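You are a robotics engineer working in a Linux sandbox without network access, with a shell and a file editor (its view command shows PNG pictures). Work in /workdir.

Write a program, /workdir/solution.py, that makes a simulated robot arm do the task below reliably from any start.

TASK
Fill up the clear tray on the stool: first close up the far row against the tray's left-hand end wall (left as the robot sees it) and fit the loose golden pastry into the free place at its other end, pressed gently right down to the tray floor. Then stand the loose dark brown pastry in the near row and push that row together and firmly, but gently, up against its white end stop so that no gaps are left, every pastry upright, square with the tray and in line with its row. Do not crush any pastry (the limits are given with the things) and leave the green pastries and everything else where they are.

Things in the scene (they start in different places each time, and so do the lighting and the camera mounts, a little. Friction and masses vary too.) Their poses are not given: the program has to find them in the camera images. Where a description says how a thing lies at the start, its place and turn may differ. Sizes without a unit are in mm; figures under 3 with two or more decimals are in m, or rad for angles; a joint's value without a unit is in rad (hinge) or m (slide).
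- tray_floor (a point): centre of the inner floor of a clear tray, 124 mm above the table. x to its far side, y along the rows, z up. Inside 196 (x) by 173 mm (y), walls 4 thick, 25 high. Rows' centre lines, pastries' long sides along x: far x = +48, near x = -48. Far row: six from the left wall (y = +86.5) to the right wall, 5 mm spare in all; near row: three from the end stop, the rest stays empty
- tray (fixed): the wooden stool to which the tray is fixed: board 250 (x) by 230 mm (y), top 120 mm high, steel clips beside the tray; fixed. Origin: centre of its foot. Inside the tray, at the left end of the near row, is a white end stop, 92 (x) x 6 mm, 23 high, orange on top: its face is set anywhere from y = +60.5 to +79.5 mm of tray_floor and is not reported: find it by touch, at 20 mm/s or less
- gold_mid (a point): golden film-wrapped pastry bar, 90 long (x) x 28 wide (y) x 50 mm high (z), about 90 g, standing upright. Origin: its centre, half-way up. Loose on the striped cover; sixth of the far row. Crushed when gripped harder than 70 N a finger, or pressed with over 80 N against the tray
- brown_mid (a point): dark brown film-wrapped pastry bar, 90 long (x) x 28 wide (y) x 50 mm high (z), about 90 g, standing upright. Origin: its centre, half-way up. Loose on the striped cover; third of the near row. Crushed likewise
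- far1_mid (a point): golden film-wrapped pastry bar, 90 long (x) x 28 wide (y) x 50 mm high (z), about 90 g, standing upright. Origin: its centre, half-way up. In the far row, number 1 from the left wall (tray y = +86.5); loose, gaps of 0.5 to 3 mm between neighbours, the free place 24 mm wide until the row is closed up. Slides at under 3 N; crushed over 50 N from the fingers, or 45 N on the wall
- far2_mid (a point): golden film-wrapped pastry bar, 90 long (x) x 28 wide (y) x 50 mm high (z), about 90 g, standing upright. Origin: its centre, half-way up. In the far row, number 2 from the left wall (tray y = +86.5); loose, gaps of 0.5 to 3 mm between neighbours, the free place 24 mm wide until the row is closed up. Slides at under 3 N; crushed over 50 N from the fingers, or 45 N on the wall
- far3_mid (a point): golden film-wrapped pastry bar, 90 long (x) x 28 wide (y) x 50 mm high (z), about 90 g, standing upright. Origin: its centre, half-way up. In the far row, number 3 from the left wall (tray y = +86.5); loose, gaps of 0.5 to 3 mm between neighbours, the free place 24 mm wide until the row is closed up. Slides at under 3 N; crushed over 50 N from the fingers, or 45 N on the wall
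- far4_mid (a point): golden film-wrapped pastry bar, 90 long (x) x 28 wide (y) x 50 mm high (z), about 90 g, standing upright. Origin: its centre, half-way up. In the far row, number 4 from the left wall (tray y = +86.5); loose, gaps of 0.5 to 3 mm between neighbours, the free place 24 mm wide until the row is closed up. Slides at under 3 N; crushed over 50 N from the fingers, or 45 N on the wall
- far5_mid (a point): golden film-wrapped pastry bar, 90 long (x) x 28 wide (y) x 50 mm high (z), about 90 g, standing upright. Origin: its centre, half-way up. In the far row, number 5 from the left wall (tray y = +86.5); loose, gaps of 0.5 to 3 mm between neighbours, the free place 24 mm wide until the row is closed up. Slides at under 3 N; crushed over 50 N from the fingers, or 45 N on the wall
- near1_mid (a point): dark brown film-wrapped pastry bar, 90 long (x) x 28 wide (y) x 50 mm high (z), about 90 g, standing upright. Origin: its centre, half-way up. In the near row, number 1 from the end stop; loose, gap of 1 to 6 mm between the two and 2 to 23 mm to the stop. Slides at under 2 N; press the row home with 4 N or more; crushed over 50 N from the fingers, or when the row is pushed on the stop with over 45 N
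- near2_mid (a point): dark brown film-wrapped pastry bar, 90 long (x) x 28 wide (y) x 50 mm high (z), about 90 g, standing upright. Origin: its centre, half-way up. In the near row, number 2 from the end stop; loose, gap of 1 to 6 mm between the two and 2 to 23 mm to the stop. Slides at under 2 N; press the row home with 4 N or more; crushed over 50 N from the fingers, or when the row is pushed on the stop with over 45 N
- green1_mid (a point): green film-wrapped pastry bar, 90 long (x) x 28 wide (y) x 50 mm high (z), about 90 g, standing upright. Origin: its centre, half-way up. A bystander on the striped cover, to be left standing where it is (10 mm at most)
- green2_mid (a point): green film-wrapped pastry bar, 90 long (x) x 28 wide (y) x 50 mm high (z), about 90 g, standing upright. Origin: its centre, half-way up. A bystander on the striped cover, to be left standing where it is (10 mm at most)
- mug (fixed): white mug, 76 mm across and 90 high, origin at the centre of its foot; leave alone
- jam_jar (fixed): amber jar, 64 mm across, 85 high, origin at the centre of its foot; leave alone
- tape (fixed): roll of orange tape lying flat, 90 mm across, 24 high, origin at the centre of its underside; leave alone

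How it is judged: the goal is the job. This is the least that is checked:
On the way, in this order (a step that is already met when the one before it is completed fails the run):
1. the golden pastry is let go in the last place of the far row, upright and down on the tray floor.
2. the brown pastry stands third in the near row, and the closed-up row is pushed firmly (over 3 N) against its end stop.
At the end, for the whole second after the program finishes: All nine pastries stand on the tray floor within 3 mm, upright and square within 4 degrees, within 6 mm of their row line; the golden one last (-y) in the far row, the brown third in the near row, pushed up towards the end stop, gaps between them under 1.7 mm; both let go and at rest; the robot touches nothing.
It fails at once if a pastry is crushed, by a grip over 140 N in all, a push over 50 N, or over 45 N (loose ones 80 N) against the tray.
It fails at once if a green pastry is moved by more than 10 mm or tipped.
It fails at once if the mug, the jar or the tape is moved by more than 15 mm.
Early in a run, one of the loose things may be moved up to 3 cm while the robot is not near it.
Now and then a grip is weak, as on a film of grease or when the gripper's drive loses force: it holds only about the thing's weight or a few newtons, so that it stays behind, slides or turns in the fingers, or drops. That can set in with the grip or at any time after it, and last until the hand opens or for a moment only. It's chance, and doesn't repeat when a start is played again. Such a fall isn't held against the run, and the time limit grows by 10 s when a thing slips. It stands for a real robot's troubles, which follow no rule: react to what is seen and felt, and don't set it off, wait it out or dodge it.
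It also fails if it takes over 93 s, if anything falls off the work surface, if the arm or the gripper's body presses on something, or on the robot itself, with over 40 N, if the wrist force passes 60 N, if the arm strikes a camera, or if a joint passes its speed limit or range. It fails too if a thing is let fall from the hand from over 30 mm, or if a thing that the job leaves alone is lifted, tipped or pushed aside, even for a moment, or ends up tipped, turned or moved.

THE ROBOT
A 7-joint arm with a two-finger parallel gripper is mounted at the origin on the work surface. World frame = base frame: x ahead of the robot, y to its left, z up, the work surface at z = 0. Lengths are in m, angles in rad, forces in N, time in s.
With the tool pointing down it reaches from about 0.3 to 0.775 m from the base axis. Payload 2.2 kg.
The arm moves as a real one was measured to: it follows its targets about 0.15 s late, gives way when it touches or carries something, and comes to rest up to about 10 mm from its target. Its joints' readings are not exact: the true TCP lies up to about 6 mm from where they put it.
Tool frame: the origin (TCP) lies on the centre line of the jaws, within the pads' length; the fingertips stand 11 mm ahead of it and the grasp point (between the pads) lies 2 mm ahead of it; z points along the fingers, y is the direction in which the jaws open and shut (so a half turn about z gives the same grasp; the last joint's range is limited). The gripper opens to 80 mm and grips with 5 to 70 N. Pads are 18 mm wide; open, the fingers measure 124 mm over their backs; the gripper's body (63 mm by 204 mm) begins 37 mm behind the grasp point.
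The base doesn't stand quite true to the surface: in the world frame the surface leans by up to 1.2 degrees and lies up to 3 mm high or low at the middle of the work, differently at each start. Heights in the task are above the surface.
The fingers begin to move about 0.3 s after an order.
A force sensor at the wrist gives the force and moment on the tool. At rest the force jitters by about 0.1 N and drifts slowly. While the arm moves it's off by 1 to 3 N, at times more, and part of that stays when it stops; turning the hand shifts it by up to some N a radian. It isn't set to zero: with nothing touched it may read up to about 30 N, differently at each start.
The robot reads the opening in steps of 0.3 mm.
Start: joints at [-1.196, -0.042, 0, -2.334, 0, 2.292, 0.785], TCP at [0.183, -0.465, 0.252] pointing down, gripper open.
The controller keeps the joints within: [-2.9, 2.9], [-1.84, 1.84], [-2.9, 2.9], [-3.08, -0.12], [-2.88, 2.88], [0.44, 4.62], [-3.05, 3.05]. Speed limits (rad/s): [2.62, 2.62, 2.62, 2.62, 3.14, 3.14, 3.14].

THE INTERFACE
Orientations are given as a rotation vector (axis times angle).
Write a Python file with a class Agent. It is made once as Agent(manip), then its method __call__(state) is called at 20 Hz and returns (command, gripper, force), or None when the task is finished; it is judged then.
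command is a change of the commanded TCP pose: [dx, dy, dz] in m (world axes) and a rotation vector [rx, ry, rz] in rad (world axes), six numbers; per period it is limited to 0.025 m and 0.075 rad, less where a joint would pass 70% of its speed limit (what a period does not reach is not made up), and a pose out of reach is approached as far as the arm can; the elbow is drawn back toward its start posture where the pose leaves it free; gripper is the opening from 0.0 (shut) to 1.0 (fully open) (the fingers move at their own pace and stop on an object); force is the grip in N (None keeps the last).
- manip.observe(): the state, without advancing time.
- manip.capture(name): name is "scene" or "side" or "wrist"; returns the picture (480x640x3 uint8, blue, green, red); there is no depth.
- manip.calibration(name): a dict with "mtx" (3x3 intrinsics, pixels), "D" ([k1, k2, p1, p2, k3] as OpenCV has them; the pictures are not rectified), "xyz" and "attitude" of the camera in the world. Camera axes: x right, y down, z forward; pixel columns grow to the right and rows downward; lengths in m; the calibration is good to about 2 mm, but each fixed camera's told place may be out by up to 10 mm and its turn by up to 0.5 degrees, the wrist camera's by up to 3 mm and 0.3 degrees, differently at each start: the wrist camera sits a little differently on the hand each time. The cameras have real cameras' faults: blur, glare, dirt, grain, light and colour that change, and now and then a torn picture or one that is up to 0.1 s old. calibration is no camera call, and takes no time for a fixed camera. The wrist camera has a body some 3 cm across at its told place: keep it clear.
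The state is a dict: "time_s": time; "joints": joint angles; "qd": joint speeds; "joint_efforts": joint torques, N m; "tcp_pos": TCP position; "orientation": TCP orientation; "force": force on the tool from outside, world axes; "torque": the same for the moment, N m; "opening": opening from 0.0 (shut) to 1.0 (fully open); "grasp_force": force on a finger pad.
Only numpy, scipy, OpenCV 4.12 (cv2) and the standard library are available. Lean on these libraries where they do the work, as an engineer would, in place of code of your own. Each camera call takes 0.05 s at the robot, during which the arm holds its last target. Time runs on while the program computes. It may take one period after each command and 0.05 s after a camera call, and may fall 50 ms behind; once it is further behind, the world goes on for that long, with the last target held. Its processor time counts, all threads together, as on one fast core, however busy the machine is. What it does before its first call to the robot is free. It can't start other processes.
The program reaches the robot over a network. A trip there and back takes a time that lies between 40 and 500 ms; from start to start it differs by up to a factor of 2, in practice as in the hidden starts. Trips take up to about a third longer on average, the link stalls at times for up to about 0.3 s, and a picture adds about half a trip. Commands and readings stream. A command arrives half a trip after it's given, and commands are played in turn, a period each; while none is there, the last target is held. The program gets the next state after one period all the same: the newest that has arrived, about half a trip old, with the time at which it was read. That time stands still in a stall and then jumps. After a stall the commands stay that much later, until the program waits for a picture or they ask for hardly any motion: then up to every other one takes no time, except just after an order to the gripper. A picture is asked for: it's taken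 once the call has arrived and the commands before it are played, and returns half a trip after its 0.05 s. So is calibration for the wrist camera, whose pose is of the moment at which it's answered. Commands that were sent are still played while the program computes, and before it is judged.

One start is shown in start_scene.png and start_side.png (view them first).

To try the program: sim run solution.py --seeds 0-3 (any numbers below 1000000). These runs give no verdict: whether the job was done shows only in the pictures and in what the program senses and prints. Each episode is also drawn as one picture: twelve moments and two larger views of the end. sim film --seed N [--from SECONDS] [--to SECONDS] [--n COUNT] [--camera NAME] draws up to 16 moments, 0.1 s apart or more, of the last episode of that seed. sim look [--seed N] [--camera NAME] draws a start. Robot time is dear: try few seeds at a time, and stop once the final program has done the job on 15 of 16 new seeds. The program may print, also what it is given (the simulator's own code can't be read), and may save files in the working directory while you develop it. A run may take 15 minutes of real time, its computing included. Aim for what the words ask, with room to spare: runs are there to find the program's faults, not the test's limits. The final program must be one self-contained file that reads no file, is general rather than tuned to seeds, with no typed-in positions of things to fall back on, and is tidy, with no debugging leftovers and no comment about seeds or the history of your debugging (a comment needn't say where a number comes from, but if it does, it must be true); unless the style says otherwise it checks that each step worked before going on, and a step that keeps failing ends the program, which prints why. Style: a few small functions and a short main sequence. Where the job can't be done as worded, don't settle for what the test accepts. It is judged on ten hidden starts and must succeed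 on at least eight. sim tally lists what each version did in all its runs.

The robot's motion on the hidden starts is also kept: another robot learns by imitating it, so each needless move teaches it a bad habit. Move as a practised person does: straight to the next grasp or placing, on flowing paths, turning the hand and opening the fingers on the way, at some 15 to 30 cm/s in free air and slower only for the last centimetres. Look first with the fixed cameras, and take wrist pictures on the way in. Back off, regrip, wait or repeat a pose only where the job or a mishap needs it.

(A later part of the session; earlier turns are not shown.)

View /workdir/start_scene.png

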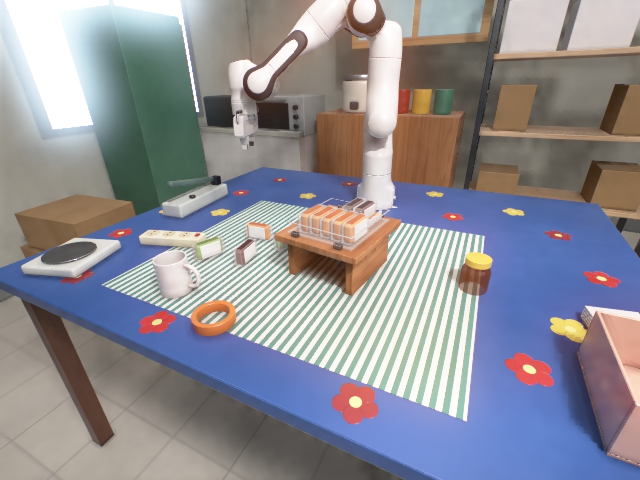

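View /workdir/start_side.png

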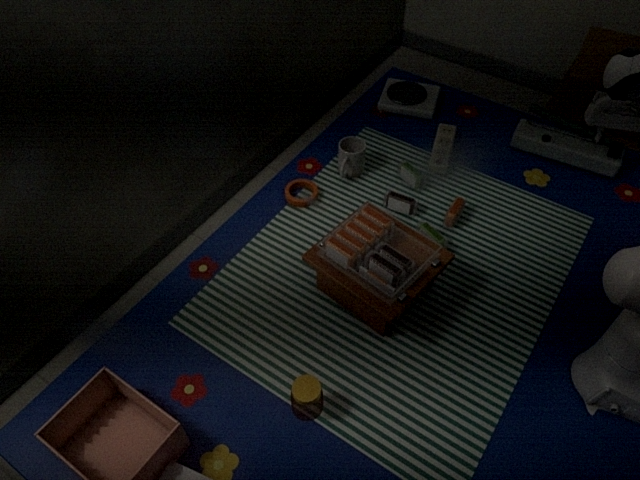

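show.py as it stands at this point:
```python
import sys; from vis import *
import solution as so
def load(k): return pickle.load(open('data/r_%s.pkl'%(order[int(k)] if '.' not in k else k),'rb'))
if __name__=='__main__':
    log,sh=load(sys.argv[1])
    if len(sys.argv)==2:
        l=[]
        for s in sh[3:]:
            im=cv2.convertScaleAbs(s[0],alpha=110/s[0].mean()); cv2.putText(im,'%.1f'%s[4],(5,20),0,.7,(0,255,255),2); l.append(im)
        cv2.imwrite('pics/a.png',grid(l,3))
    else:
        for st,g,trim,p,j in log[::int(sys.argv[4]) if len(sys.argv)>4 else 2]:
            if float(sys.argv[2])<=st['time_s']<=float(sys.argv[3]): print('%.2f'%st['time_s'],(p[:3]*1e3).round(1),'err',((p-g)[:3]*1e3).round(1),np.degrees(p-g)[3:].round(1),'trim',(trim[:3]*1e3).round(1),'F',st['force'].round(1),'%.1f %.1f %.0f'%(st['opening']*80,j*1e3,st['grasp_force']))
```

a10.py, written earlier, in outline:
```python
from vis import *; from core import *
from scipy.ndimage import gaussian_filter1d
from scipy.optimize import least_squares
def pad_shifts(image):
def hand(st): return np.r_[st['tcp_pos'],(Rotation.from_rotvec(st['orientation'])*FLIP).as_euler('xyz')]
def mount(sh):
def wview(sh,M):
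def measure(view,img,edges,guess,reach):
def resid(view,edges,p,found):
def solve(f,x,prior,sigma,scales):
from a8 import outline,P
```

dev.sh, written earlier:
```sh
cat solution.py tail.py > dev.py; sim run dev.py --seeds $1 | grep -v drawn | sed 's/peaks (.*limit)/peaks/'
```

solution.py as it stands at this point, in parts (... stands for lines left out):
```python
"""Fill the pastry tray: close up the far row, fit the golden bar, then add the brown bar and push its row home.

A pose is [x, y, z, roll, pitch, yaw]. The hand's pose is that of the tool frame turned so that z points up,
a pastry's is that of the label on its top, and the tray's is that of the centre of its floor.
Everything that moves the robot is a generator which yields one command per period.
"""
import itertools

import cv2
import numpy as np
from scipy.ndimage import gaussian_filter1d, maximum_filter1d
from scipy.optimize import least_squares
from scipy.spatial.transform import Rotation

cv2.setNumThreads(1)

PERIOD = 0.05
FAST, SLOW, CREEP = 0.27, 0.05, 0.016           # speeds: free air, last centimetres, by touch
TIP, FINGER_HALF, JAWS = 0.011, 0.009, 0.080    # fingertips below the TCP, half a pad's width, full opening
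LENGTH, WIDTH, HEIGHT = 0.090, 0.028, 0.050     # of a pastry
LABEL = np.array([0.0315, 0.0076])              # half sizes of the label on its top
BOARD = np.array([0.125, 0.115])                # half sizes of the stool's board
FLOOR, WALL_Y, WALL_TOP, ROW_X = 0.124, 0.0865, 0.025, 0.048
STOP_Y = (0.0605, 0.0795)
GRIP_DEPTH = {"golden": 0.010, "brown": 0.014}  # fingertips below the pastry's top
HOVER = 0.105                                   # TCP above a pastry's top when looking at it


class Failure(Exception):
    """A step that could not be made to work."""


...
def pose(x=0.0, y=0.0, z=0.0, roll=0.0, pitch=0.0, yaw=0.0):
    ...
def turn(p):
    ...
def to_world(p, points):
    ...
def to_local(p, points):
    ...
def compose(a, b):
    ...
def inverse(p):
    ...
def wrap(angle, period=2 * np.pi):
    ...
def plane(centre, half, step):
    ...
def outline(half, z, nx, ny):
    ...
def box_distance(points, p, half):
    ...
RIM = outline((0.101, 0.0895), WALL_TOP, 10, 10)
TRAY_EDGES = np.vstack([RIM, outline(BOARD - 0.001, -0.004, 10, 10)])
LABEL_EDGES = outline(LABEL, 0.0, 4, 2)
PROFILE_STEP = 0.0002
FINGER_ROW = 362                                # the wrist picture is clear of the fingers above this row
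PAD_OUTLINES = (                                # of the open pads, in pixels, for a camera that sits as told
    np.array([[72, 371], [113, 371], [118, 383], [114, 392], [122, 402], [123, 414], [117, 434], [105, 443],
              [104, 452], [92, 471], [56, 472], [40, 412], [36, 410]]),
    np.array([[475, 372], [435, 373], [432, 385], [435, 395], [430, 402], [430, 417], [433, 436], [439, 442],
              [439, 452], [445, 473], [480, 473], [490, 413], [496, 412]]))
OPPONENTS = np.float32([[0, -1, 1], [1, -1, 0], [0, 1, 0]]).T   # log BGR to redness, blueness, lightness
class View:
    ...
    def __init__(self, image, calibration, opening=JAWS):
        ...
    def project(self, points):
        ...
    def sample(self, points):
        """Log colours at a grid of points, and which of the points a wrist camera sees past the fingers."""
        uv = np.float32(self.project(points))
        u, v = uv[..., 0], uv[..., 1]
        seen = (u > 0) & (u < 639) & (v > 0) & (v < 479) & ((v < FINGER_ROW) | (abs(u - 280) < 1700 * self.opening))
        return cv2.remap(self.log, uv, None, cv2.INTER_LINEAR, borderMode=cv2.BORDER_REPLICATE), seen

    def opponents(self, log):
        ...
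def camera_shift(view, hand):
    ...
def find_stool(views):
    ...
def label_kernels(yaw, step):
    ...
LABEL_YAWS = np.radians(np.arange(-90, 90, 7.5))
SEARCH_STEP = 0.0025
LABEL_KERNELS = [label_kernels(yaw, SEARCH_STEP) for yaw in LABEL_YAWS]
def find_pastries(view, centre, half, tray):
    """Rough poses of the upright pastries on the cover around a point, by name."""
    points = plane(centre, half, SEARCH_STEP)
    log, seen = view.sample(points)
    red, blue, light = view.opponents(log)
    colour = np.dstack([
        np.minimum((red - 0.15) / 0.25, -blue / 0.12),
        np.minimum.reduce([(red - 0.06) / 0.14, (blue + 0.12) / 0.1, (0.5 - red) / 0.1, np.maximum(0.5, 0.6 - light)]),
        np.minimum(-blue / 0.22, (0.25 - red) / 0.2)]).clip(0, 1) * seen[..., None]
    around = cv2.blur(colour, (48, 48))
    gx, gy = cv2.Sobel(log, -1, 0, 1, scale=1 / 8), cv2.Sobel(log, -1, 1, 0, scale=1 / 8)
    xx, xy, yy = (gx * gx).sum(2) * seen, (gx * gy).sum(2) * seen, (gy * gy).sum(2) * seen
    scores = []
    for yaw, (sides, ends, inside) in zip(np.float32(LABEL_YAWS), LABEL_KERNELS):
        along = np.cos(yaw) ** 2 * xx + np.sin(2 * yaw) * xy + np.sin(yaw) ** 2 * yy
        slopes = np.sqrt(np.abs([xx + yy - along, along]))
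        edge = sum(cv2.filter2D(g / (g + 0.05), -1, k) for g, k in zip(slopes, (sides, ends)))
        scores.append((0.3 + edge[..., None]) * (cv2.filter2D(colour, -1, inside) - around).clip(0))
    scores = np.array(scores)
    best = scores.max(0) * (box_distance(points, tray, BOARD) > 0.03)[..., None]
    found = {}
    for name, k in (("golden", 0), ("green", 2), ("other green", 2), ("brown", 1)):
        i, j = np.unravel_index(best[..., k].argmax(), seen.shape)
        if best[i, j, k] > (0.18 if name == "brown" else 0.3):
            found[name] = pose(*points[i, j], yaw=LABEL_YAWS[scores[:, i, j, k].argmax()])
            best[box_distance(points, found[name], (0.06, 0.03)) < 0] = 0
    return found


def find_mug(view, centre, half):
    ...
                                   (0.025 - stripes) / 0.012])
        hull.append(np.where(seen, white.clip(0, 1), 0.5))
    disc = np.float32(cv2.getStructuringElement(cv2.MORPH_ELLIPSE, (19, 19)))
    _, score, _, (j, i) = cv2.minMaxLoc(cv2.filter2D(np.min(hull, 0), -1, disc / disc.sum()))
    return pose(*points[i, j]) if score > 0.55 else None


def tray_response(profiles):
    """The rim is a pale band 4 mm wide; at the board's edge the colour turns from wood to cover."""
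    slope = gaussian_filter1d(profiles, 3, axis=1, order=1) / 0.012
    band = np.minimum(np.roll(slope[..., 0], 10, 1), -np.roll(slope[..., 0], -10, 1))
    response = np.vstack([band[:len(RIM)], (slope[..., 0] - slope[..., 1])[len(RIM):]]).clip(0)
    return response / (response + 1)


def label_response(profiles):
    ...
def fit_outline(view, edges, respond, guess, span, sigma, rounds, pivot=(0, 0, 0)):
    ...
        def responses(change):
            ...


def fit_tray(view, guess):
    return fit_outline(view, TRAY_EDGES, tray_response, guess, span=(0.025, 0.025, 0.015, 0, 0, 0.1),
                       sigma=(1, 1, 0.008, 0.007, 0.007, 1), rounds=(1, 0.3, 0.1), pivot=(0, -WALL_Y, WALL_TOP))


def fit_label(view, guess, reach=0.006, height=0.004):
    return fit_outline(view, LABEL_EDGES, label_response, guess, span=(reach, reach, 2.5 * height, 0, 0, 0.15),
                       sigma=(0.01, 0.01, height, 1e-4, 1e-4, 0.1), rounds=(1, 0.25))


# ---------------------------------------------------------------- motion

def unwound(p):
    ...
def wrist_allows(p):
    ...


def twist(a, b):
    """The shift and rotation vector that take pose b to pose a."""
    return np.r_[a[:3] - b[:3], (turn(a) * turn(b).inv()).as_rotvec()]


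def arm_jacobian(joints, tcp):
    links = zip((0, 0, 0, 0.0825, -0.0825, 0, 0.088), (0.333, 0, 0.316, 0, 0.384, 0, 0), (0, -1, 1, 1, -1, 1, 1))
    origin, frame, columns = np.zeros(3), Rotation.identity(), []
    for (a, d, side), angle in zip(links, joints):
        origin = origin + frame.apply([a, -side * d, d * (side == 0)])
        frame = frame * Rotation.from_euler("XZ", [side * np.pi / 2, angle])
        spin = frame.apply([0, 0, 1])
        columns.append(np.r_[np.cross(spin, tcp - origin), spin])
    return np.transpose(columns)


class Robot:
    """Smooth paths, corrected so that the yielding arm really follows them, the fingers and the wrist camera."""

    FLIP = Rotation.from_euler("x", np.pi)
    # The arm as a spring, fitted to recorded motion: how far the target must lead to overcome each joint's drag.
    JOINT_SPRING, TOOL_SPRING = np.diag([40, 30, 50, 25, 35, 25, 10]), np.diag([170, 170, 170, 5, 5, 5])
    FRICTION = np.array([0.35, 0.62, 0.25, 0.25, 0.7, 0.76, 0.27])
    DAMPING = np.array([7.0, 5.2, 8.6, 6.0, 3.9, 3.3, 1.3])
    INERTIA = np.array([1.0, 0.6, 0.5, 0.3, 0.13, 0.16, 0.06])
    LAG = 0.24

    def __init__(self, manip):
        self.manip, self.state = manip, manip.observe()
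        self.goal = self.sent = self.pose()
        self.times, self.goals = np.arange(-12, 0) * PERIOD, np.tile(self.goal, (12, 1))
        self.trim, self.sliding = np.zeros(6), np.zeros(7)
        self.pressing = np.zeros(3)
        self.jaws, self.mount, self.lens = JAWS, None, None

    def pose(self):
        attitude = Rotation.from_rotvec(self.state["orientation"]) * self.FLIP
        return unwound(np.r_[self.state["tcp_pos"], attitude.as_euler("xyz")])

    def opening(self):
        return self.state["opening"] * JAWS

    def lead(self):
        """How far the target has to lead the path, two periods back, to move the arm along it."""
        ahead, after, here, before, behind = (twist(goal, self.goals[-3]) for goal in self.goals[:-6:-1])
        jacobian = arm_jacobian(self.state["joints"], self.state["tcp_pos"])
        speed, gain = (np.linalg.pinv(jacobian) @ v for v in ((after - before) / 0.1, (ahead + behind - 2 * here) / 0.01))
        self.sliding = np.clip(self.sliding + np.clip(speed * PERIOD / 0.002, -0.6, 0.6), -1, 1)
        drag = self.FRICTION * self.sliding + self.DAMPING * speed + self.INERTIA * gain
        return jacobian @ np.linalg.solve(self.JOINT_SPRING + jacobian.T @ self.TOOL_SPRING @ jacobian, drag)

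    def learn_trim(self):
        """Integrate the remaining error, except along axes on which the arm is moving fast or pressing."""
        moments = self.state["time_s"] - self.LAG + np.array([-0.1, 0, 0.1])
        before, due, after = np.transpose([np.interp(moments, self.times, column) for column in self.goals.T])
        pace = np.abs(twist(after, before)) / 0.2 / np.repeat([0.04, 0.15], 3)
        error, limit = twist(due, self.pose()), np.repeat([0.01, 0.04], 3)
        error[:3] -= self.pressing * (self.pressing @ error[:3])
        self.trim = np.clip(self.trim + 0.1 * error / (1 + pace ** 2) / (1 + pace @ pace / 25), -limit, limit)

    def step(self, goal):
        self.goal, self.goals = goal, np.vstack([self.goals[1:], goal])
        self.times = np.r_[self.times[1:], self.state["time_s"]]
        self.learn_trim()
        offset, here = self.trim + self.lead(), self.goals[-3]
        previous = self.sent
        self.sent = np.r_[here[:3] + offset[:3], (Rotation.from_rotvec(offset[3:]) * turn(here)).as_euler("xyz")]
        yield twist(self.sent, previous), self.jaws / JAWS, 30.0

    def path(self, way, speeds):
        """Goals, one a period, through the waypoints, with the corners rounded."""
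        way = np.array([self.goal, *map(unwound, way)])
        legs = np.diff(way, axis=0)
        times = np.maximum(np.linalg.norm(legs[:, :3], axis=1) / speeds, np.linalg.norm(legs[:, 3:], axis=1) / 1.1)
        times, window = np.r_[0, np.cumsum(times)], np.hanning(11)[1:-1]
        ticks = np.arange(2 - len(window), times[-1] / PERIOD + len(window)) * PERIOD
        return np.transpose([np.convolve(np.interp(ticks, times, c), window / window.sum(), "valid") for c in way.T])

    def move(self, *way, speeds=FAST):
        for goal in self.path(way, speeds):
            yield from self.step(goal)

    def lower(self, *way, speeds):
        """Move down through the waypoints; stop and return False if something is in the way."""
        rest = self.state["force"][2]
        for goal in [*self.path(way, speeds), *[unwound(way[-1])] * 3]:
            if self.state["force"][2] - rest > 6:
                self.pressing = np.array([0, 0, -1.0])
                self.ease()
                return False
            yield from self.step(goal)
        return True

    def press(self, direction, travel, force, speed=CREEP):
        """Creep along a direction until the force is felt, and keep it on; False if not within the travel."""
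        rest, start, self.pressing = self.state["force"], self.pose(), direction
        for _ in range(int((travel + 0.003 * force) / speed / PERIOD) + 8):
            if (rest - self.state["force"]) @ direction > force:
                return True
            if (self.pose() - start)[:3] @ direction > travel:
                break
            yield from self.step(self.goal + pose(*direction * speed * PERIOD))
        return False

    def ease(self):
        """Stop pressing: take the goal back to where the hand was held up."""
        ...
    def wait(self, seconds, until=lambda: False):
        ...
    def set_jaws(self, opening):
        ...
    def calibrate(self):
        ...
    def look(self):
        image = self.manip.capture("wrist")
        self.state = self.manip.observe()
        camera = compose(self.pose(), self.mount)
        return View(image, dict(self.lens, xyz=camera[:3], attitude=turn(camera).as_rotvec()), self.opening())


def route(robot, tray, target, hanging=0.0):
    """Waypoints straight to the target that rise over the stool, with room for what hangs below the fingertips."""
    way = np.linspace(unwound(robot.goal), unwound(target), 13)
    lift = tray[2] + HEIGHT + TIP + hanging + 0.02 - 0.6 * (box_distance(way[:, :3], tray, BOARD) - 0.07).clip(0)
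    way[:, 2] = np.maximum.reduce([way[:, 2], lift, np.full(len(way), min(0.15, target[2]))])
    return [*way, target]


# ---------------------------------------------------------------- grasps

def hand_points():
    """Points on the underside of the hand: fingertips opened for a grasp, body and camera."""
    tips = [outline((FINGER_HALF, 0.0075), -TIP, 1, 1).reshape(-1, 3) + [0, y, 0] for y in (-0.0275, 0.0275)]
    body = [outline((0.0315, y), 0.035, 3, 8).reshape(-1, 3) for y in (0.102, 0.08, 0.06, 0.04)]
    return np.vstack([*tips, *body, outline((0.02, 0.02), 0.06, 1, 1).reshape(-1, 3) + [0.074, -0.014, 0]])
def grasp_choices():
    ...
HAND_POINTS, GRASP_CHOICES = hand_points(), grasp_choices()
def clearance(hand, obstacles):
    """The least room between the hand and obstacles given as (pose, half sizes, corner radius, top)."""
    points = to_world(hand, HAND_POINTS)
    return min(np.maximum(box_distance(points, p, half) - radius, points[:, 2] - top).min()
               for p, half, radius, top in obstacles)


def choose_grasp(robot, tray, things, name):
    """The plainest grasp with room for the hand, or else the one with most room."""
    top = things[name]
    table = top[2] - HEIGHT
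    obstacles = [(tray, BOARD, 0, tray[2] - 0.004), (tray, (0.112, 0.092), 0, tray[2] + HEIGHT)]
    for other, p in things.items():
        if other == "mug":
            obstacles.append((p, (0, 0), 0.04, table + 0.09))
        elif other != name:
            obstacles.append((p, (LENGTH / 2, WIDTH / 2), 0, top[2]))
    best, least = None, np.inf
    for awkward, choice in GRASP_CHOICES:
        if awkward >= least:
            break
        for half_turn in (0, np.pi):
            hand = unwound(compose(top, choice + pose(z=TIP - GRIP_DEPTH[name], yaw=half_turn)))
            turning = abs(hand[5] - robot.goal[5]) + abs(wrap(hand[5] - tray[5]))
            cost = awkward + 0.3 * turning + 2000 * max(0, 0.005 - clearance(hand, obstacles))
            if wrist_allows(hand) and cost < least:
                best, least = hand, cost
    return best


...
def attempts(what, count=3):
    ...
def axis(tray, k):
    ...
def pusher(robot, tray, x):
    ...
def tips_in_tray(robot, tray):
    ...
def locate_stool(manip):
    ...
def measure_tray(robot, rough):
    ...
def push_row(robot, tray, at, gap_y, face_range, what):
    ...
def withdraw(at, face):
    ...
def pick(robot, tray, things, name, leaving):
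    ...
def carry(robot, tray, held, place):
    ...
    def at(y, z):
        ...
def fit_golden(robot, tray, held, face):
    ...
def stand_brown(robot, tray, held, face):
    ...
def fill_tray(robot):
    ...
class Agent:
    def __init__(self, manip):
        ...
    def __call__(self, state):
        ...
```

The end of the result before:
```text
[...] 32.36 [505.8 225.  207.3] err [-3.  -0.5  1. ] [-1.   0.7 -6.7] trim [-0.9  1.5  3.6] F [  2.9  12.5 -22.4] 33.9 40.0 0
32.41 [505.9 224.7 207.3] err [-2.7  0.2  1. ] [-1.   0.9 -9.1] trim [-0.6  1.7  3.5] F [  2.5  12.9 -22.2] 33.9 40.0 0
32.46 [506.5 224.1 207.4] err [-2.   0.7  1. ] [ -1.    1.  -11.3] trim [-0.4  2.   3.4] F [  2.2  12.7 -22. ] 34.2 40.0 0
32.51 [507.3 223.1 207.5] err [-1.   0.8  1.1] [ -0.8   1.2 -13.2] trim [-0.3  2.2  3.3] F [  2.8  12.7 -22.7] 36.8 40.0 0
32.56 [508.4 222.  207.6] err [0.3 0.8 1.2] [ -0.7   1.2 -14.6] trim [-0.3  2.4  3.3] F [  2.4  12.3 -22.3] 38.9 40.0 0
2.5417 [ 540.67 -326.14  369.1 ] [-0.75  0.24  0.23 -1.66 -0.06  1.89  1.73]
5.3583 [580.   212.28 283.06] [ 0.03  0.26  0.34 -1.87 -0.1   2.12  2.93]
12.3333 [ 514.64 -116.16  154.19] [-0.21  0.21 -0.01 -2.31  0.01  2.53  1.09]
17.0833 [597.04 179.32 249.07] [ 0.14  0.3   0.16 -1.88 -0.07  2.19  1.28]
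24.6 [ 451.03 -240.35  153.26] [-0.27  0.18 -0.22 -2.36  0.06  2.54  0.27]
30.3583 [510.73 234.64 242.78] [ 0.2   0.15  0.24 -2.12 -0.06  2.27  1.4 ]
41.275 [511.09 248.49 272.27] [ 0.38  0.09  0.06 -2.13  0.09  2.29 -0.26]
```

```bash
cd /workdir; cat > mug.py <<'E'
from show import *; from solution import *
import a10, time
def find_mug2(view, centre, half):
    step=.003; points=plane([*centre[:2],.09],half,step); log,seen=view.sample(points)
    red,blue,_=view.opponents(log)
    white=np.float32(np.minimum.reduce([(red+.04)/.08,(.3-red)/.08,(.14-abs(blue))/.05]).clip(0,1))
    g=np.float32(cv2.Sobel(log[...,1],-1,0,1,scale=1/8)+0), np.float32(cv2.Sobel(log[...,1],-1,1,0,scale=1/8))
    m=g[0]**2+g[1]**2+.04**2
    xy=plane(0,(.042,.042),step)[...,:2]; r=np.linalg.norm(xy,axis=2); a=2*np.arctan2(xy[...,1],xy[...,0])
    ring=np.exp(-((r-.036)/.004)**2); ring/=ring.sum(); disc=(r<.036)/(r<.036).sum()
    circ=cv2.filter2D((g[0]**2-g[1]**2)/m*seen,-1,ring*np.cos(a))+cv2.filter2D(2*g[0]*g[1]/m*seen,-1,ring*np.sin(a))
    s=circ*cv2.filter2D(np.where(seen,white,.8).astype(np.float32),-1,disc)
    _,q,_,(j,i)=cv2.minMaxLoc(s); s[np.linalg.norm(points-points[i,j],axis=2)<.03]=0
    return points[i,j],q,s.max()
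V=[(sh[3][1],View(sh[3][1],sh[3][2])) for log,sh in a10.P]
for f in sorted(glob.glob('data/r_*')): s=pickle.load(open(f,'rb'))[1][3]; V.append((s[0],View(*s[:3])))
out=[]
for im,v in V:
    t=time.process_time(); m,q,q2=find_mug2(v,[.6,-.23],(.28,.26)); print(m,q,q2,time.process_time()-t)
    im=cv2.convertScaleAbs(im,alpha=110/im.mean()); a=np.linspace(0,6.3,30)
    for z in (.09,0): cv2.polylines(im,[v.project(np.c_[m[0]+.038*np.cos(a),m[1]+.038*np.sin(a),a*0+z]).astype(np.int32)],True,(255,0,0))
    out.append(im[120:400,:320])
cv2.imwrite('pics/a.png',grid(out,5))
E
python3 mug.py
```

View /workdir/pics/a.png

```text
[ 0.79 -0.21  0.09] 0.2920377552509308 0.20879835 0.00992317400000009
[ 0.77 -0.18  0.09] 0.4631119966506958 0.18154469 0.007783092000000158
[ 0.66 -0.22  0.09] 0.3142385184764862 0.20420201 0.008168633000000147
[ 0.74 -0.2   0.09] 0.6162508130073547 0.19127335 0.008453993000000048
[ 0.78 -0.27  0.09] 0.25804460048675537 0.22613937 0.008520303000000062
[ 0.77 -0.25  0.09] 0.3865393102169037 0.17162561 0.008637274000000028
[ 0.74 -0.25  0.09] 0.2491399198770523 0.23793782 0.008335943000000068
[ 0.77 -0.22  0.09] 0.3162740170955658 0.19460443 0.008761633999999852
[ 0.74 -0.2   0.09] 0.573824942111969 0.20546785 0.008363312999999817
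```

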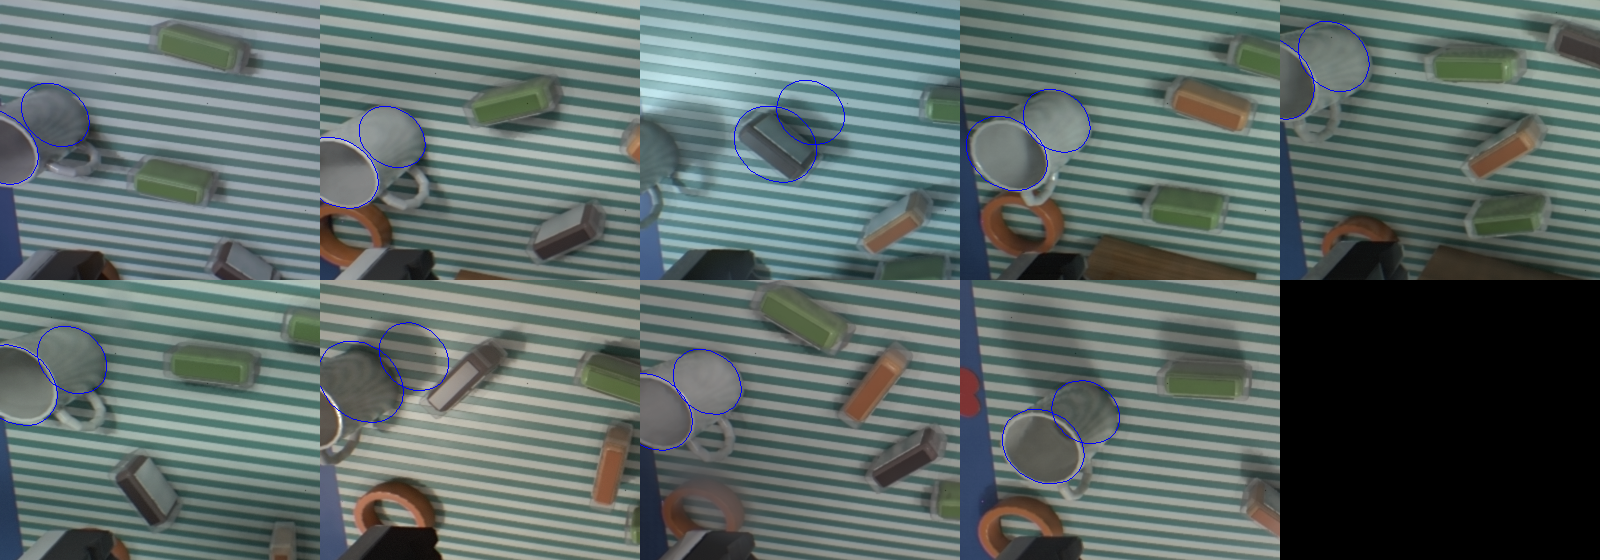

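```bash
cd /workdir; cat > ed.py <<'E'
s=open('solution.py').read()
def rep(a,b,n=1):
    global s
    assert s.count(a)>=1,a
    s=s.replace(a,b)
def between(a,b,new):
    global s
    i=s.index(a); j=s.index(b,i) if b else len(s); s=s[:i]+new+s[j:]
rep("import itertools\n","import itertools\nfrom types import SimpleNamespace\n")
rep("(abs(u - 280) < 1700 * self.opening)","(abs(u - 277) < 1850 * self.opening)")
rep('{"golden": 0.010,','{"golden": 0.009,')
between('    found = {}\n','def tray_response','''    found = []
    for name, k, least in (("golden", 0, 0.3), ("green", 2, 0.3), ("green", 2, 0.3), ("brown", 1, 0.18)):
        i, j = np.unravel_index(best[..., k].argmax(), seen.shape)
        if best[i, j, k] > least:
            found.append((name, pose(*points[i, j], yaw=LABEL_YAWS[scores[:, i, j, k].argmax()])))
            best[box_distance(points, found[-1][1], (0.06, 0.03)) < 0] = 0
    return found


def find_mug(view, centre, half, pastries):
    """The middle of the mug's rim, a colourless ring; None if it is not in sight."""
    step = 0.003
    points = plane([*centre[:2], MUG_HEIGHT], half, step)
    log, seen = view.sample(points)
    red, blue, _ = view.opponents(log)
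    white = np.minimum.reduce([(red + 0.04) / 0.08, (0.3 - red) / 0.08, (0.14 - abs(blue)) / 0.05]).clip(0, 1)
    slope = cv2.Sobel(log[..., 1], -1, 0, 1, scale=1 / 8) + 1j * cv2.Sobel(log[..., 1], -1, 1, 0, scale=1 / 8)
    offset = plane(0, (0.042, 0.042), step) @ [1, 1j, 0]
    ring, disc = np.exp(-((abs(offset) - 0.036) / 0.004) ** 2), abs(offset) < 0.036
    radial = signal.correlate(slope ** 2 / (abs(slope) ** 2 + 0.0016) * seen, ring * np.exp(2j * np.angle(offset)), "same")
    score = radial.real / ring.sum() * signal.correlate(np.where(seen, white, 0.8), disc / disc.sum(), "same")
    for _, p in pastries:
        score[box_distance(points, p, (LENGTH / 2, WIDTH / 2)) < MUG_RADIUS] = 0
    return pose(*points[np.unravel_index(score.argmax(), seen.shape)]) if score.max() > 0.25 else None


''')
rep("from scipy.ndimage","from scipy import signal\nfrom scipy.ndimage")
rep("STOP_Y = (0.0605, 0.0795)\n","STOP_Y = np.array([0.0605, 0.0795])\nMUG_RADIUS, MUG_HEIGHT = 0.038, 0.090\n")
rep('''def fit_label(view, guess, reach=0.006, height=0.004):
    return fit_outline(view, LABEL_EDGES, label_response, guess, span=(reach, reach, 2.5 * height, 0, 0, 0.15),
                       sigma=(0.01, 0.01, height, 1e-4, 1e-4, 0.1), rounds=(1, 0.25))''','''def fit_label(view, guess, reach=(0.006, 0.006), height=0.004, pitch=1e-4):
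    return fit_outline(view, LABEL_EDGES, label_response, guess, span=(*reach, 2.5 * height, 0, 0, 0.15),
                       sigma=(0.01, 0.01, height, 1e-4, pitch, 0.1), rounds=(1, 0.25))''')
rep("    LAG = 0.24\n","")
rep("        self.times, self.goals = np.arange(-12, 0) * PERIOD, np.tile(self.goal, (12, 1))\n","        self.goals = np.tile(self.goal, (11, 1))\n")
between("    def learn_trim","    def press(",'''    def learn_trim(self):
        """Integrate the distance from the recent path, which does not depend on how late the readings are."""
        recent = np.linspace(self.goals[:-5], self.goals[1:-4], 8).reshape(-1, 6)
        here, weights = self.pose(), np.repeat([1, 0.2], 3)
        error = twist(recent[np.linalg.norm((recent - here) * weights, axis=1).argmin()], here)
        error[:3] -= self.pressing * (self.pressing @ error[:3])
        pace, limit = np.linalg.norm((self.goals[-4] - self.goals[-8]) * weights) / 0.2, np.repeat([0.01, 0.04], 3)
        self.trim = np.clip(self.trim + 0.1 * error / (1 + (pace / 0.12) ** 2), -limit, limit)

    def step(self, goal):
        self.goal, self.goals = goal, np.vstack([self.goals[1:], goal])
        self.learn_trim()
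        command = twist(twisted(self.goals[-3], self.trim + self.lead()), self.sent)
        command /= max(1, np.linalg.norm(command[:3]) / 0.022, np.linalg.norm(command[3:]) / 0.072)
        self.sent = twisted(self.sent, command)
        yield command, self.jaws / JAWS, GRIP_FORCE

    def path(self, legs):
        """Goals, one a period, along legs given as (pose, speed), with the corners rounded."""
        way = np.array([self.goal] + [unwound(p) for p, _ in legs])
        shifts, turns = np.linalg.norm(np.diff(way, axis=0).reshape(-1, 2, 3), axis=2).T
        times = np.r_[0, np.cumsum(np.maximum(shifts / [speed for _, speed in legs], turns / 1.1))]
        window = np.hanning(11)[1:-1]
        ticks = np.arange(2 - len(window), times[-1] / PERIOD + len(window)) * PERIOD
        return np.transpose([np.convolve(np.interp(ticks, times, c), window / window.sum(), "valid") for c in way.T])

    def move(self, *legs, unless=lambda: False):
        """Move along the legs; brake and return False if the condition comes about."""
        for goal in self.path(legs):
            if unless():
                for _ in range(6):
                    yield from self.step(self.goal + 0.7 * (self.goal - self.goals[-2]))
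                return False
            yield from self.step(goal)
        return True

    def lower(self, *legs):
        """Move down along the legs; stop and return False if something is in the way."""
        rest, goals = self.state["force"][2], self.path(legs)
        for k in range(len(goals) + 8):
            if self.state["force"][2] - rest > 6:
                self.pressing = np.array([0, 0, -1.0])
                self.ease()
                return False
            if k >= len(goals) and self.pose()[2] < goals[-1][2] + 0.002:
                break
            yield from self.step(goals[min(k, len(goals) - 1)])
        return True

''')
rep('''def arm_jacobian''','''def twisted(p, change):
    return np.r_[p[:3] + change[:3], (Rotation.from_rotvec(change[3:]) * turn(p)).as_euler("xyz")]


def arm_jacobian''')
rep("HOVER = 0.105 ","GRIP_FORCE = 30.0\nHOVER = 0.105 ")
rep('''    def lead(self):''','''    def empty(self):
        return self.opening() < WIDTH / 2

    def at_rest(self):
        speed = arm_jacobian(self.state["joints"], self.state["tcp_pos"]) @ self.state["qd"]
        return np.linalg.norm(speed * np.repeat([1, 0.15], 3)) < 0.01 and np.abs(self.goal - self.pose())[:3].max() < 0.008

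    def lead(self):''')
rep('''        image = self.manip.capture("wrist")
        self.state''','''        """A wrist picture, taken as soon as the hand has come to rest."""
        yield from self.wait(0.15)
        yield from self.wait(1.0, self.at_rest)
        image = self.manip.capture("wrist")
        self.state''')
between("def route(","# ---------------------------------------------------------------- grasps",'''def route(start, target, tray, hanging=0.0):
    """Legs straight to the target that rise over the stool, with room for what hangs below the fingertips."""
    way = np.linspace(unwound(start), unwound(target), 13)
    lift = tray[2] + HEIGHT + TIP + hanging + 0.015 - 0.6 * (box_distance(way[:, :3], tray, BOARD) - 0.07).clip(0)
    way[:, 2] = np.maximum.reduce([way[:, 2], lift, np.full(len(way), min(HEIGHT + HOVER, target[2]))])
    return [(way[0], 0.18)] + [(p, FAST) for p in (*way[1:], target)]


''')
between("def choose_grasp","class Agent",'''def obstacles(scene, name):
    """Everything but the named pastry."""
    tray = scene.tray
    boxes = [(tray, BOARD, 0, tray[2] - 0.004), (tray, (0.112, 0.092), 0, tray[2] + HEIGHT)]
    boxes += [(p, (LENGTH / 2, WIDTH / 2), 0, p[2]) for other, p in scene.pastries if other != name]
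    return boxes + ([] if scene.mug is None else [(scene.mug, (0, 0), MUG_RADIUS + 0.003, scene.mug[2])])


def choose_grasp(scene, name, top, yaw_now):
    """The plainest grasp with room for the hand, or else the one with most room."""
    best, least, boxes = None, np.inf, obstacles(scene, name)
    for awkward, choice in GRASP_CHOICES:
        if awkward >= least:
            break
        for half_turn in (0, np.pi):
            hand = unwound(compose(top, choice + pose(z=TIP - GRIP_DEPTH[name], yaw=half_turn)))
            turning = abs(hand[5] - yaw_now) + abs(hand[5] - scene.tray[5])
            cost = awkward + 0.3 * turning + 2000 * max(0, 0.005 - clearance(hand, boxes))
            if wrist_allows(hand) and cost < least:
                best, least = hand, cost
    return best


# ---------------------------------------------------------------- the job

def attempts(what, count=3):
    """Count the tries at a step; running out of them ends the program."""
    yield from range(count)
    raise Failure(f"could not {what}")


def axis(tray, k):
    return turn(tray).as_matrix()[:, k]


def tips_in_tray(robot, tray):
    return to_local(tray, to_world(robot.pose(), np.array([0, 0, -TIP])))


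def pusher(tray, x):
    """Hand poses for pushing a row, as a function of the fingertips' y and z in the tray.

    The fingers stand side by side along the pastry and lean back, so that their tips touch it, low down.
    """
    sides = [compose(pose(roll=0.09), pose(yaw=yaw)) for yaw in (-np.pi / 2, np.pi / 2)]
    side = next(s for s in sides if wrist_allows(compose(tray, s + pose(x))))
    return lambda y, z: compose(compose(tray, side + pose(x, y, z)), pose(z=TIP))


def locate_stool(manip):
    for _ in attempts("find the stool"):
        tray = find_stool([View(manip.capture(name), manip.calibration(name)) for name in ("scene", "side")])
        if tray is not None:
            return tray


def measure_tray(robot, rough):
    """Go over the tray; return its exact pose and the y of the near row's free face."""
    robot.jaws = 0.04
    lean = pusher(rough, 0.042)(-0.045, 0.15)
    yield from robot.move((pose(*lean[:3], yaw=lean[5]), FAST))
    for _ in attempts("make out the tray"):
        view = yield from robot.look()
        tray, quality = fit_tray(view, rough)
        near, plainness = max((fit_label(view, compose(tray, pose(-ROW_X, y, HEIGHT)), (0.006, 0.007), 0.001)
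                               for y in (0.013, 0.002, -0.009)), key=lambda fit: fit[1])
        print("tray", tray.round(4), quality, to_local(tray, near[:3]).round(4), plainness)
        if quality > 0.3 and plainness > 0.15:
            return tray, to_local(tray, near[:3])[1] - WIDTH / 2


def note_pastries(scene, view, centre, half):
    """Bring the list of pastries on the cover up to date from a picture; return the names seen in it."""
    found = find_pastries(view, centre, half, scene.tray)
    scene.pastries = found + [(name, p) for name, p in scene.pastries
                              if all(np.linalg.norm((p - q)[:2]) > 0.05 for _, q in found)]
    return [name for name, _ in found]


def push_row(robot, tray, x, gap_y, face_range, what, leaving=()):
    """Put the fingertips down at gap_y and push the row home; return its free face's y and the legs out of the tray."""
    at, robot.jaws = pusher(tray, x), 0.04
    for _ in attempts(what):
        down = yield from robot.lower(*leaving, (at(gap_y - 0.003, 0.066), 0.2), (at(gap_y - 0.003, 0.042), 0.06),
                                      (at(gap_y, 0.032), SLOW), (at(gap_y, 0.012), SLOW))
        _, y, z = tips_in_tray(robot, tray)
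        print("down", down, y, z)
        if not down:
            gap_y += -0.003 if z > (HEIGHT + WALL_TOP) / 2 else 0.003
            leaving = [(at(y, 0.06), 0.1)]
            continue
        felt = yield from robot.press(axis(tray, 1), face_range[1] - gap_y, 8)
        yield from robot.wait(0.2)
        y = tips_in_tray(robot, tray)[1]
        robot.ease()
        leaving = [(at(y - 0.007, 0.013), 0.022), (at(y - 0.008, 0.06), 0.12)]
        print("pushed", felt, y + FINGER_HALF)
        if felt and y + FINGER_HALF > face_range[0] - 0.003:
            return y + FINGER_HALF, leaving


def pick(robot, scene, name, leaving):
    """Go to a pastry, by the given legs first, and grip it; return its pose in the hand."""
    for attempt in attempts(f"grip the {name} pastry", 4):
        top = dict(scene.pastries).get(name)
        if top is None:
            raise Failure(f"could not find the {name} pastry")
        start = leaving[-1][0] if leaving else robot.goal
        over = pose(*top[:2], top[2] + HOVER + 0.02 * attempt, yaw=choose_grasp(scene, name, top, start[5])[5])
        robot.jaws = 0.04
        yield from robot.move(*leaving, *route(start, over, scene.tray))
        leaving = []
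        view = yield from robot.look()
        if name not in note_pastries(scene, view, top[:3], (0.11, 0.11)):
            continue
        top, quality = fit_label(view, dict(scene.pastries[::-1])[name])
        print("label", top.round(4), quality)
        if quality < 0.2:
            continue
        grasp = choose_grasp(scene, name, top, over[5])
        print("grasp", compose(inverse(top), grasp).round(3), clearance(grasp, obstacles(scene, name)))
        skew = abs(wrap(grasp[5] - top[5], np.pi))
        robot.jaws = min(JAWS, WIDTH / np.cos(skew) + 2 * FINGER_HALF * np.tan(skew) + 0.012)
        down = yield from robot.lower((grasp + pose(z=0.06), 0.2), (grasp + pose(z=0.028), 0.15), (grasp, SLOW))
        if down or robot.pose()[2] < grasp[2] + 0.003:
            yield from robot.set_jaws(0.0)
            held = compose(inverse(robot.pose()), top)
            print("held", down, held.round(4), robot.opening())
            if not robot.empty():
                return pose(held[0], 0, held[2])
        yield from robot.set_jaws(0.04)


def holder(tray, held):
    """Hand poses as a function of where in the tray the middle of the held pastry's base is to be."""
    return lambda x, y, z: compose(compose(tray, pose(x, y, z + HEIGHT)), inverse(held))


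def carry(robot, tray, held, spot):
    """Take the pastry to just above a spot in the tray; return how it now lies in the hand, None if it has dropped."""
    if not (yield from robot.move(*route(robot.goal, holder(tray, held)(*spot, 0.064), tray, HEIGHT - 0.005),
                                  unless=robot.empty)):
        return None
    view = yield from robot.look()
    seen, quality = fit_label(view, compose(robot.pose(), held), (0.012, 0.002), 0.004, 0.1)
    seen = compose(inverse(robot.pose()), seen)
    print("in hand", (seen - held).round(4), quality, robot.opening())
    return None if robot.empty() else held


def insert(robot, tray, held, above, inside, depth, nudges):
    """Lower the pastry past its neighbours at one spot and past the wall at another, nudged aside if it lands on them."""
    at, above, inside, leaving = holder(tray, held), np.array(above), np.array(inside), []
    for _ in attempts("lower the pastry into its row"):
        down = yield from robot.lower(*leaving, (at(*above, 0.044), SLOW), (at(*inside, 0.033), 0.04), (at(*inside, depth), SLOW))
        base = to_local(tray, compose(robot.pose(), held)[:3]) - [0, 0, HEIGHT]
        print("inserted", down, base.round(4), tips_in_tray(robot, tray).round(4))
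        if down or base[2] < depth + 0.005:
            return
        nudge = nudges[0] if base[2] > (HEIGHT + WALL_TOP) / 2 else nudges[1]
        above, inside = above + nudge, inside + nudge
        leaving = [(at(*base[:2], 0.058), SLOW), (at(*above, 0.058), 0.02)]


def deliver(robot, scene, name, spot, leaving):
    """Fetch a pastry to above its spot in the tray, again if it slips; return its pose in the hand."""
    for _ in attempts(f"bring the {name} pastry to the tray"):
        held = yield from pick(robot, scene, name, leaving)
        held = yield from carry(robot, scene.tray, held, spot)
        if held is not None:
            scene.pastries = [(other, p) for other, p in scene.pastries if other != name]
            return held
        print("DROPPED")
        leaving = []


def fit_golden(robot, scene, leaving):
    """The fingers cannot follow the pastry into its place: it is let go just short of the floor and pressed down."""
    tray, y = scene.tray, WALL_Y - 5.5 * WIDTH
    above = (ROW_X - 0.001, y - 0.005)
    held = yield from deliver(robot, scene, "golden", above, leaving)
    yield from insert(robot, tray, held, above, (ROW_X - 0.001, y - 0.0018), held[2] + TIP + 0.003,
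                      ((0, -0.002), (-0.002, 0.002)))
    felt = yield from robot.press(axis(tray, 1), 0.005, 2, 0.012)
    print("side", felt, tips_in_tray(robot, tray).round(4))
    robot.ease()
    yield from robot.set_jaws(0.034)
    for attempt in attempts("press the golden pastry down to the tray floor"):
        yield from robot.set_jaws(0.0)
        if robot.empty():
            felt = yield from robot.press(-axis(tray, 2), 0.03, 4 + 4 * attempt)
            yield from robot.wait(0.15)
            print("top", felt, tips_in_tray(robot, tray).round(4))
            robot.ease()
            if felt and abs(tips_in_tray(robot, tray)[2] - HEIGHT) < 0.004:
                return [(robot.goal + pose(z=0.02), 0.12)]
        yield from robot.set_jaws(0.034)
        yield from robot.move((robot.goal + pose(z=0.012), SLOW))


def stand_brown(robot, scene, face, leaving):
    """Stand the brown pastry in the near row, a finger's thickness from its neighbour; return its free face's y."""
    tray, y = scene.tray, face - 0.022 - WIDTH / 2
    above = (-ROW_X - 0.004, y)
    held = yield from deliver(robot, scene, "brown", above, leaving)
    yield from insert(robot, tray, held, above, (-ROW_X - 0.001, y), 0.003, ((-0.003, -0.002), (0.003, 0)))
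    felt = yield from robot.press(-axis(tray, 2), 0.008, 2.5)
    print("stood", felt, (to_local(tray, compose(robot.pose(), held)[:3]) - [0, 0, HEIGHT]).round(4))
    robot.ease()
    yield from robot.set_jaws(0.034)
    return y - WIDTH / 2, [(robot.goal + pose(z=0.032), 0.12)]


def close_near_row(robot, tray, face, leaving):
    """Push the near row against its stop, then see from above that it is closed up."""
    for _ in attempts("close the gaps in the near row", 2):
        face, leaving = yield from push_row(robot, tray, -ROW_X, max(face - FINGER_HALF - 0.005, -WALL_Y + 0.012),
                                            STOP_Y - 3 * WIDTH, "push the near row home", leaving)
        yield from robot.move(*leaving, (pusher(tray, -ROW_X)(face + 0.02, 0.13), FAST))
        view = yield from robot.look()
        fits = [fit_label(view, compose(tray, pose(-ROW_X, face + k * WIDTH, HEIGHT)), height=0.001) for k in (0.45, 1.45, 2.45)]
        ys = [to_local(tray, p[:3])[1] for p, quality in fits if quality > 0.3]
        print("final", np.array([[*to_local(tray, p[:3]), np.degrees(p[5] - tray[5]), q] for p, q in fits]).round(4).tolist())
        if len(ys) < 3 or np.diff(ys).max() < WIDTH + 0.0017:
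            return
        leaving = []


def fill_tray(robot):
    rough = locate_stool(robot.manip)
    robot.calibrate()
    yield from robot.move((pose(0.56, -0.33, 0.37, yaw=-1.45), FAST))
    survey = yield from robot.look()
    tray, near_face = yield from measure_tray(robot, rough)

    closed = WALL_Y - 5 * WIDTH
    _, leaving = yield from push_row(robot, tray, ROW_X, -WALL_Y + 0.013, (closed, closed), "close up the far row")
    scene = SimpleNamespace(tray=tray, pastries=[])
    note_pastries(scene, survey, [0.55, -0.23, HEIGHT], (0.26, 0.27))
    scene.mug = find_mug(survey, [0.6, -0.23], (0.28, 0.26), scene.pastries)
    print([(n, p[[0, 1, 5]].round(3).tolist()) for n, p in scene.pastries], scene.mug)
    leaving = yield from fit_golden(robot, scene, leaving)
    face, leaving = yield from stand_brown(robot, scene, near_face, leaving)
    yield from close_near_row(robot, tray, face, leaving)


''')
open('solution.py','w').write(s)
E
python3 ed.py; bash dev.sh 0,1,15,21
```

```text
seed 0: ran (43.4 s, 0.51 s of it while the program computed)
  peaks: {'wrist_N': 12.96, 'joint_speed': 0.46}
  printed:
    5.47 tray [ 0.5626  0.2572  0.1292 -0.0064 -0.0076 -0.1464] 0.4055 [-0.0484  0.0126  0.05  ] 0.5319
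    7.45 down True -0.074 0.0121
    9.35 pushed True -0.0506
    9.35 [('golden', [0.515, -0.118, -0.524]), ('green', [0.605, -0.27, 0.131]), ('green', [0.332, -0.17, -0.131]), ('brown', [0.452, -0.243, -0.131])] [ 0.741 -0.203  0.09   0.     0.     0.   ]
    12.29 label [ 0.5232 -0.0939  0.0502 -0.      0.     -0.5571] 0.4428
    12.29 grasp [ 0.     0.     0.002 -0.     0.     0.   ] 0.0372
    14.38 held True [ 0.0007 -0.0013 -0.0015  0.0021 -0.0012  0.0021] 0.0276
    16.84 in hand [-0.0008  0.0002  0.0002  0.0002 -0.0353  0.0056] 0.6876 0.0276
    18.34 inserted True [ 0.0479 -0.0704  0.0138] [ 0.0473 -0.0704  0.0544]
    19.14 side True [ 0.0465 -0.0667  0.0532]
    20.94 top True [ 0.0471 -0.0662  0.0514]
    23.56 label [ 0.4549 -0.2342  0.0507  0.      0.     -0.081 ] 0.5317
    23.56 grasp [-0.     0.    -0.003 -0.     0.     0.   ] 0.0501
    25.69 held True [ 0.0001 -0.0005  0.0023 -0.0044  0.0007  0.003 ] 0.0276
    29.23 in hand [-0.0012  0.0002 -0.0007  0.0001  0.0027  0.003 ] 0.7999 0.0276
    31.08 inserted True [-0.0494 -0.0378  0.0039] [-0.0496 -0.0378  0.0406]
    31.58 stood True [-0.0492 -0.0375  0.0009]
    35.48 down True -0.0617 0.0134
    40.08 pushed True -0.0026
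    42.08 final [[-0.0487, 0.0065, 0.0499, 0.4606, 0.5488], [-0.0513, 0.0348, 0.0498, 0.7023, 0.5989], [-0.051, 0.0635, 0.0504, 0.1073, 0.5442]]
    42.08 key 1.2179
seed 1: ran (45.94 s, 0.53 s of it while the program computed)
  peaks: {'wrist_N': 13.75, 'joint_speed': 0.47}
  printed:
    5.72 tray [ 0.5123  0.2762  0.1264 -0.0013 -0.0019  0.1793] 0.416 [-0.0491  0.0071  0.05  ] 0.3918
    7.68 down True -0.0735 0.013
    9.68 pushed True -0.0497
    9.68 [('golden', [0.58, -0.3, 0.785]), ('green', [0.555, -0.222, 0.131]), ('green', [0.455, -0.155, -0.131]), ('brown', [0.495, -0.09, -0.785])] [ 0.735 -0.254  0.09   0.     0.     0.   ]
    13.46 label [ 0.5737 -0.3115  0.0564 -0.      0.      0.854 ] 0.4904
    13.46 grasp [-0.     0.     0.002  0.     0.     0.   ] 0.0348
    15.49 held True [-0.0001  0.0001 -0.002   0.0013 -0.0004  0.0029] 0.0276
    18.84 in hand [ 0.0018  0.     -0.0002 -0.      0.0062 -0.006 ] 0.5039 0.0276
    20.39 inserted True [ 0.0468 -0.0703  0.0123] [ 0.047  -0.0703  0.0532]
    20.84 side True [ 0.047  -0.0701  0.0517]
    22.74 top True [ 0.0479 -0.0698  0.0516]
    25.44 label [ 0.5045 -0.0863  0.0523  0.      0.     -0.7439] 0.4221
    25.44 grasp [-0.     0.    -0.003 -0.     0.     0.   ] 0.0184
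    27.52 held True [-0.0008 -0.      0.0063  0.0023 -0.0004 -0.0062] 0.0276
    30.32 in hand [-0.0112  0.0001  0.0001  0.0001  0.0004  0.0076] 0.2189 0.0276
    31.62 inserted False [-0.0489 -0.0432  0.0245] [-0.0482 -0.0432  0.0572]
    34.33 inserted True [-0.0417 -0.0427  0.0125] [-0.0407 -0.0426  0.0453]
    34.62 stood True [-0.0434 -0.0421  0.0069]
    38.23 down True -0.0706 0.0129
    42.83 pushed True -0.0043
    44.57 final [[-0.0469, 0.0125, 0.0504, -10.9458, 0.4676], [-0.0504, 0.0346, 0.0508, -1.3306, 0.5358], [-0.047, 0.0633, 0.0505, -1.1436, 0.5582]]
    44.57 key 1.2298
seed 15: ran (37.43 s, 1.72 s of it while the program computed)
  peaks: {'wrist_N': 11.22, 'joint_speed': 0.54}
  printed:
    5.08 tray [ 0.5908  0.1302  0.1229 -0.0034 -0.0058 -0.1402] 0.4166 [-0.051   0.0124  0.0491] 0.5067
    7.12 down True -0.0736 0.0122
    9.02 pushed True -0.0499
    9.02 [('golden', [0.435, -0.312, 0.393]), ('green', [0.615, -0.31, -0.131]), ('green', [0.643, -0.155, -0.131]), ('brown', [0.558, -0.045, -0.524])] [ 0.786 -0.2    0.09   0.     0.     0.   ]
    12.73 label [ 0.4342 -0.3065  0.0444 -0.     -0.      0.355 ] 0.4974
    12.73 grasp [0.    0.    0.002 0.    0.    0.   ] 0.0564
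    14.87 held True [-0.0001 -0.0004 -0.0028  0.0001 -0.0028  0.0031] 0.0276
    17.78 in hand [ 0.0011  0.0001 -0.0015 -0.     -0.0407 -0.0094] 0.6313 0.0276
    19.33 inserted True [ 0.0469 -0.0701  0.012 ] [ 0.047  -0.0701  0.0538]
    19.88 side True [ 0.0462 -0.066   0.0523]
    21.63 top True [ 0.0477 -0.0657  0.0515]
    23.81 label [ 0.5606 -0.0316  0.0498  0.     -0.     -0.5418] 0.6143
    23.81 grasp [ 0.024  0.    -0.003  0.384  0.    -0.785] 0.002
    26.71 held True [-0.0183 -0.0172  0.0092 -0.2804  0.2747  0.7471] 0.0392
    30.27 in hand [-0.0117 -0.002   0.0002 -0.0028  0.0009 -0.15  ] 0.0 0.0006
    30.27 DROPPED
    36.02 Stopped: could not grip the brown pastry.
    36.02 key 1.2167
seed 21: ran (50.71 s, 0.53 s of it while the program computed)
  peaks: {'wrist_N': 14.58, 'joint_speed': 0.43}
  printed:
    5.47 tray [ 0.492   0.2508  0.1272 -0.0073 -0.0033 -0.1245] 0.3965 [-0.0482  0.0119  0.0499] 0.6485
    7.43 down True -0.0731 0.0121
    9.43 pushed True -0.0503
    9.43 [('golden', [0.513, -0.168, 1.44]), ('green', [0.52, -0.268, -0.131]), ('green', [0.443, -0.1, 0.131]), ('brown', [0.658, -0.265, 0.916])] [ 0.798 -0.212  0.09   0.     0.     0.   ]
    12.37 label [ 0.5178 -0.1542  0.0453  0.      0.      1.4694] 0.4031
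    12.37 grasp [-0.     0.     0.002  0.     0.    -3.142] 0.0146
    14.45 held True [ 0.0002  0.0001 -0.0023 -0.0014  0.0038 -3.1412] 0.0276
    17.46 in hand [-0.0026  0.0014  0.0001  0.      0.0054 -0.001 ] 0.388 0.0276
    19.01 inserted True [ 0.0469 -0.0705  0.0129] [ 0.0467 -0.0706  0.0542]
    19.61 side True [ 0.046  -0.0657  0.0542]
    22.91 top True [ 0.0427 -0.06    0.0637]
    27.16 top True [ 0.0466 -0.0661  0.0517]
    29.88 label [ 0.6979 -0.241   0.0569 -0.      0.      0.854 ] 0.7263
    29.88 grasp [ 0.     0.    -0.003  0.     0.    -0.   ] 0.0152
    32.01 held True [-0.0007 -0.0004  0.0034 -0.0042  0.0068  0.0086] 0.0276
    35.52 in hand [ 0.0016 -0.0002 -0.0039 -0.      0.0377 -0.    ] 0.7375 0.0276
    37.17 inserted False [-0.049  -0.0381  0.0082] [-0.0484 -0.038   0.0438]
    40.17 inserted True [-0.0453 -0.0376  0.008 ] [-0.0446 -0.0376  0.0436]
    40.42 stood True [-0.0456 -0.0376  0.0077]
    44.02 down True -0.0643 0.0131
    47.62 pushed True -0.0132
    49.34 final [[-0.0425, -0.0024, 0.0509, 0.4006, 0.6652], [-0.0484, 0.0257, 0.0503, 0.538, 0.6956], [-0.049, 0.0543, 0.0508, 0.1933, 0.6655]]
    49.34 key 1.2265
4 run
```

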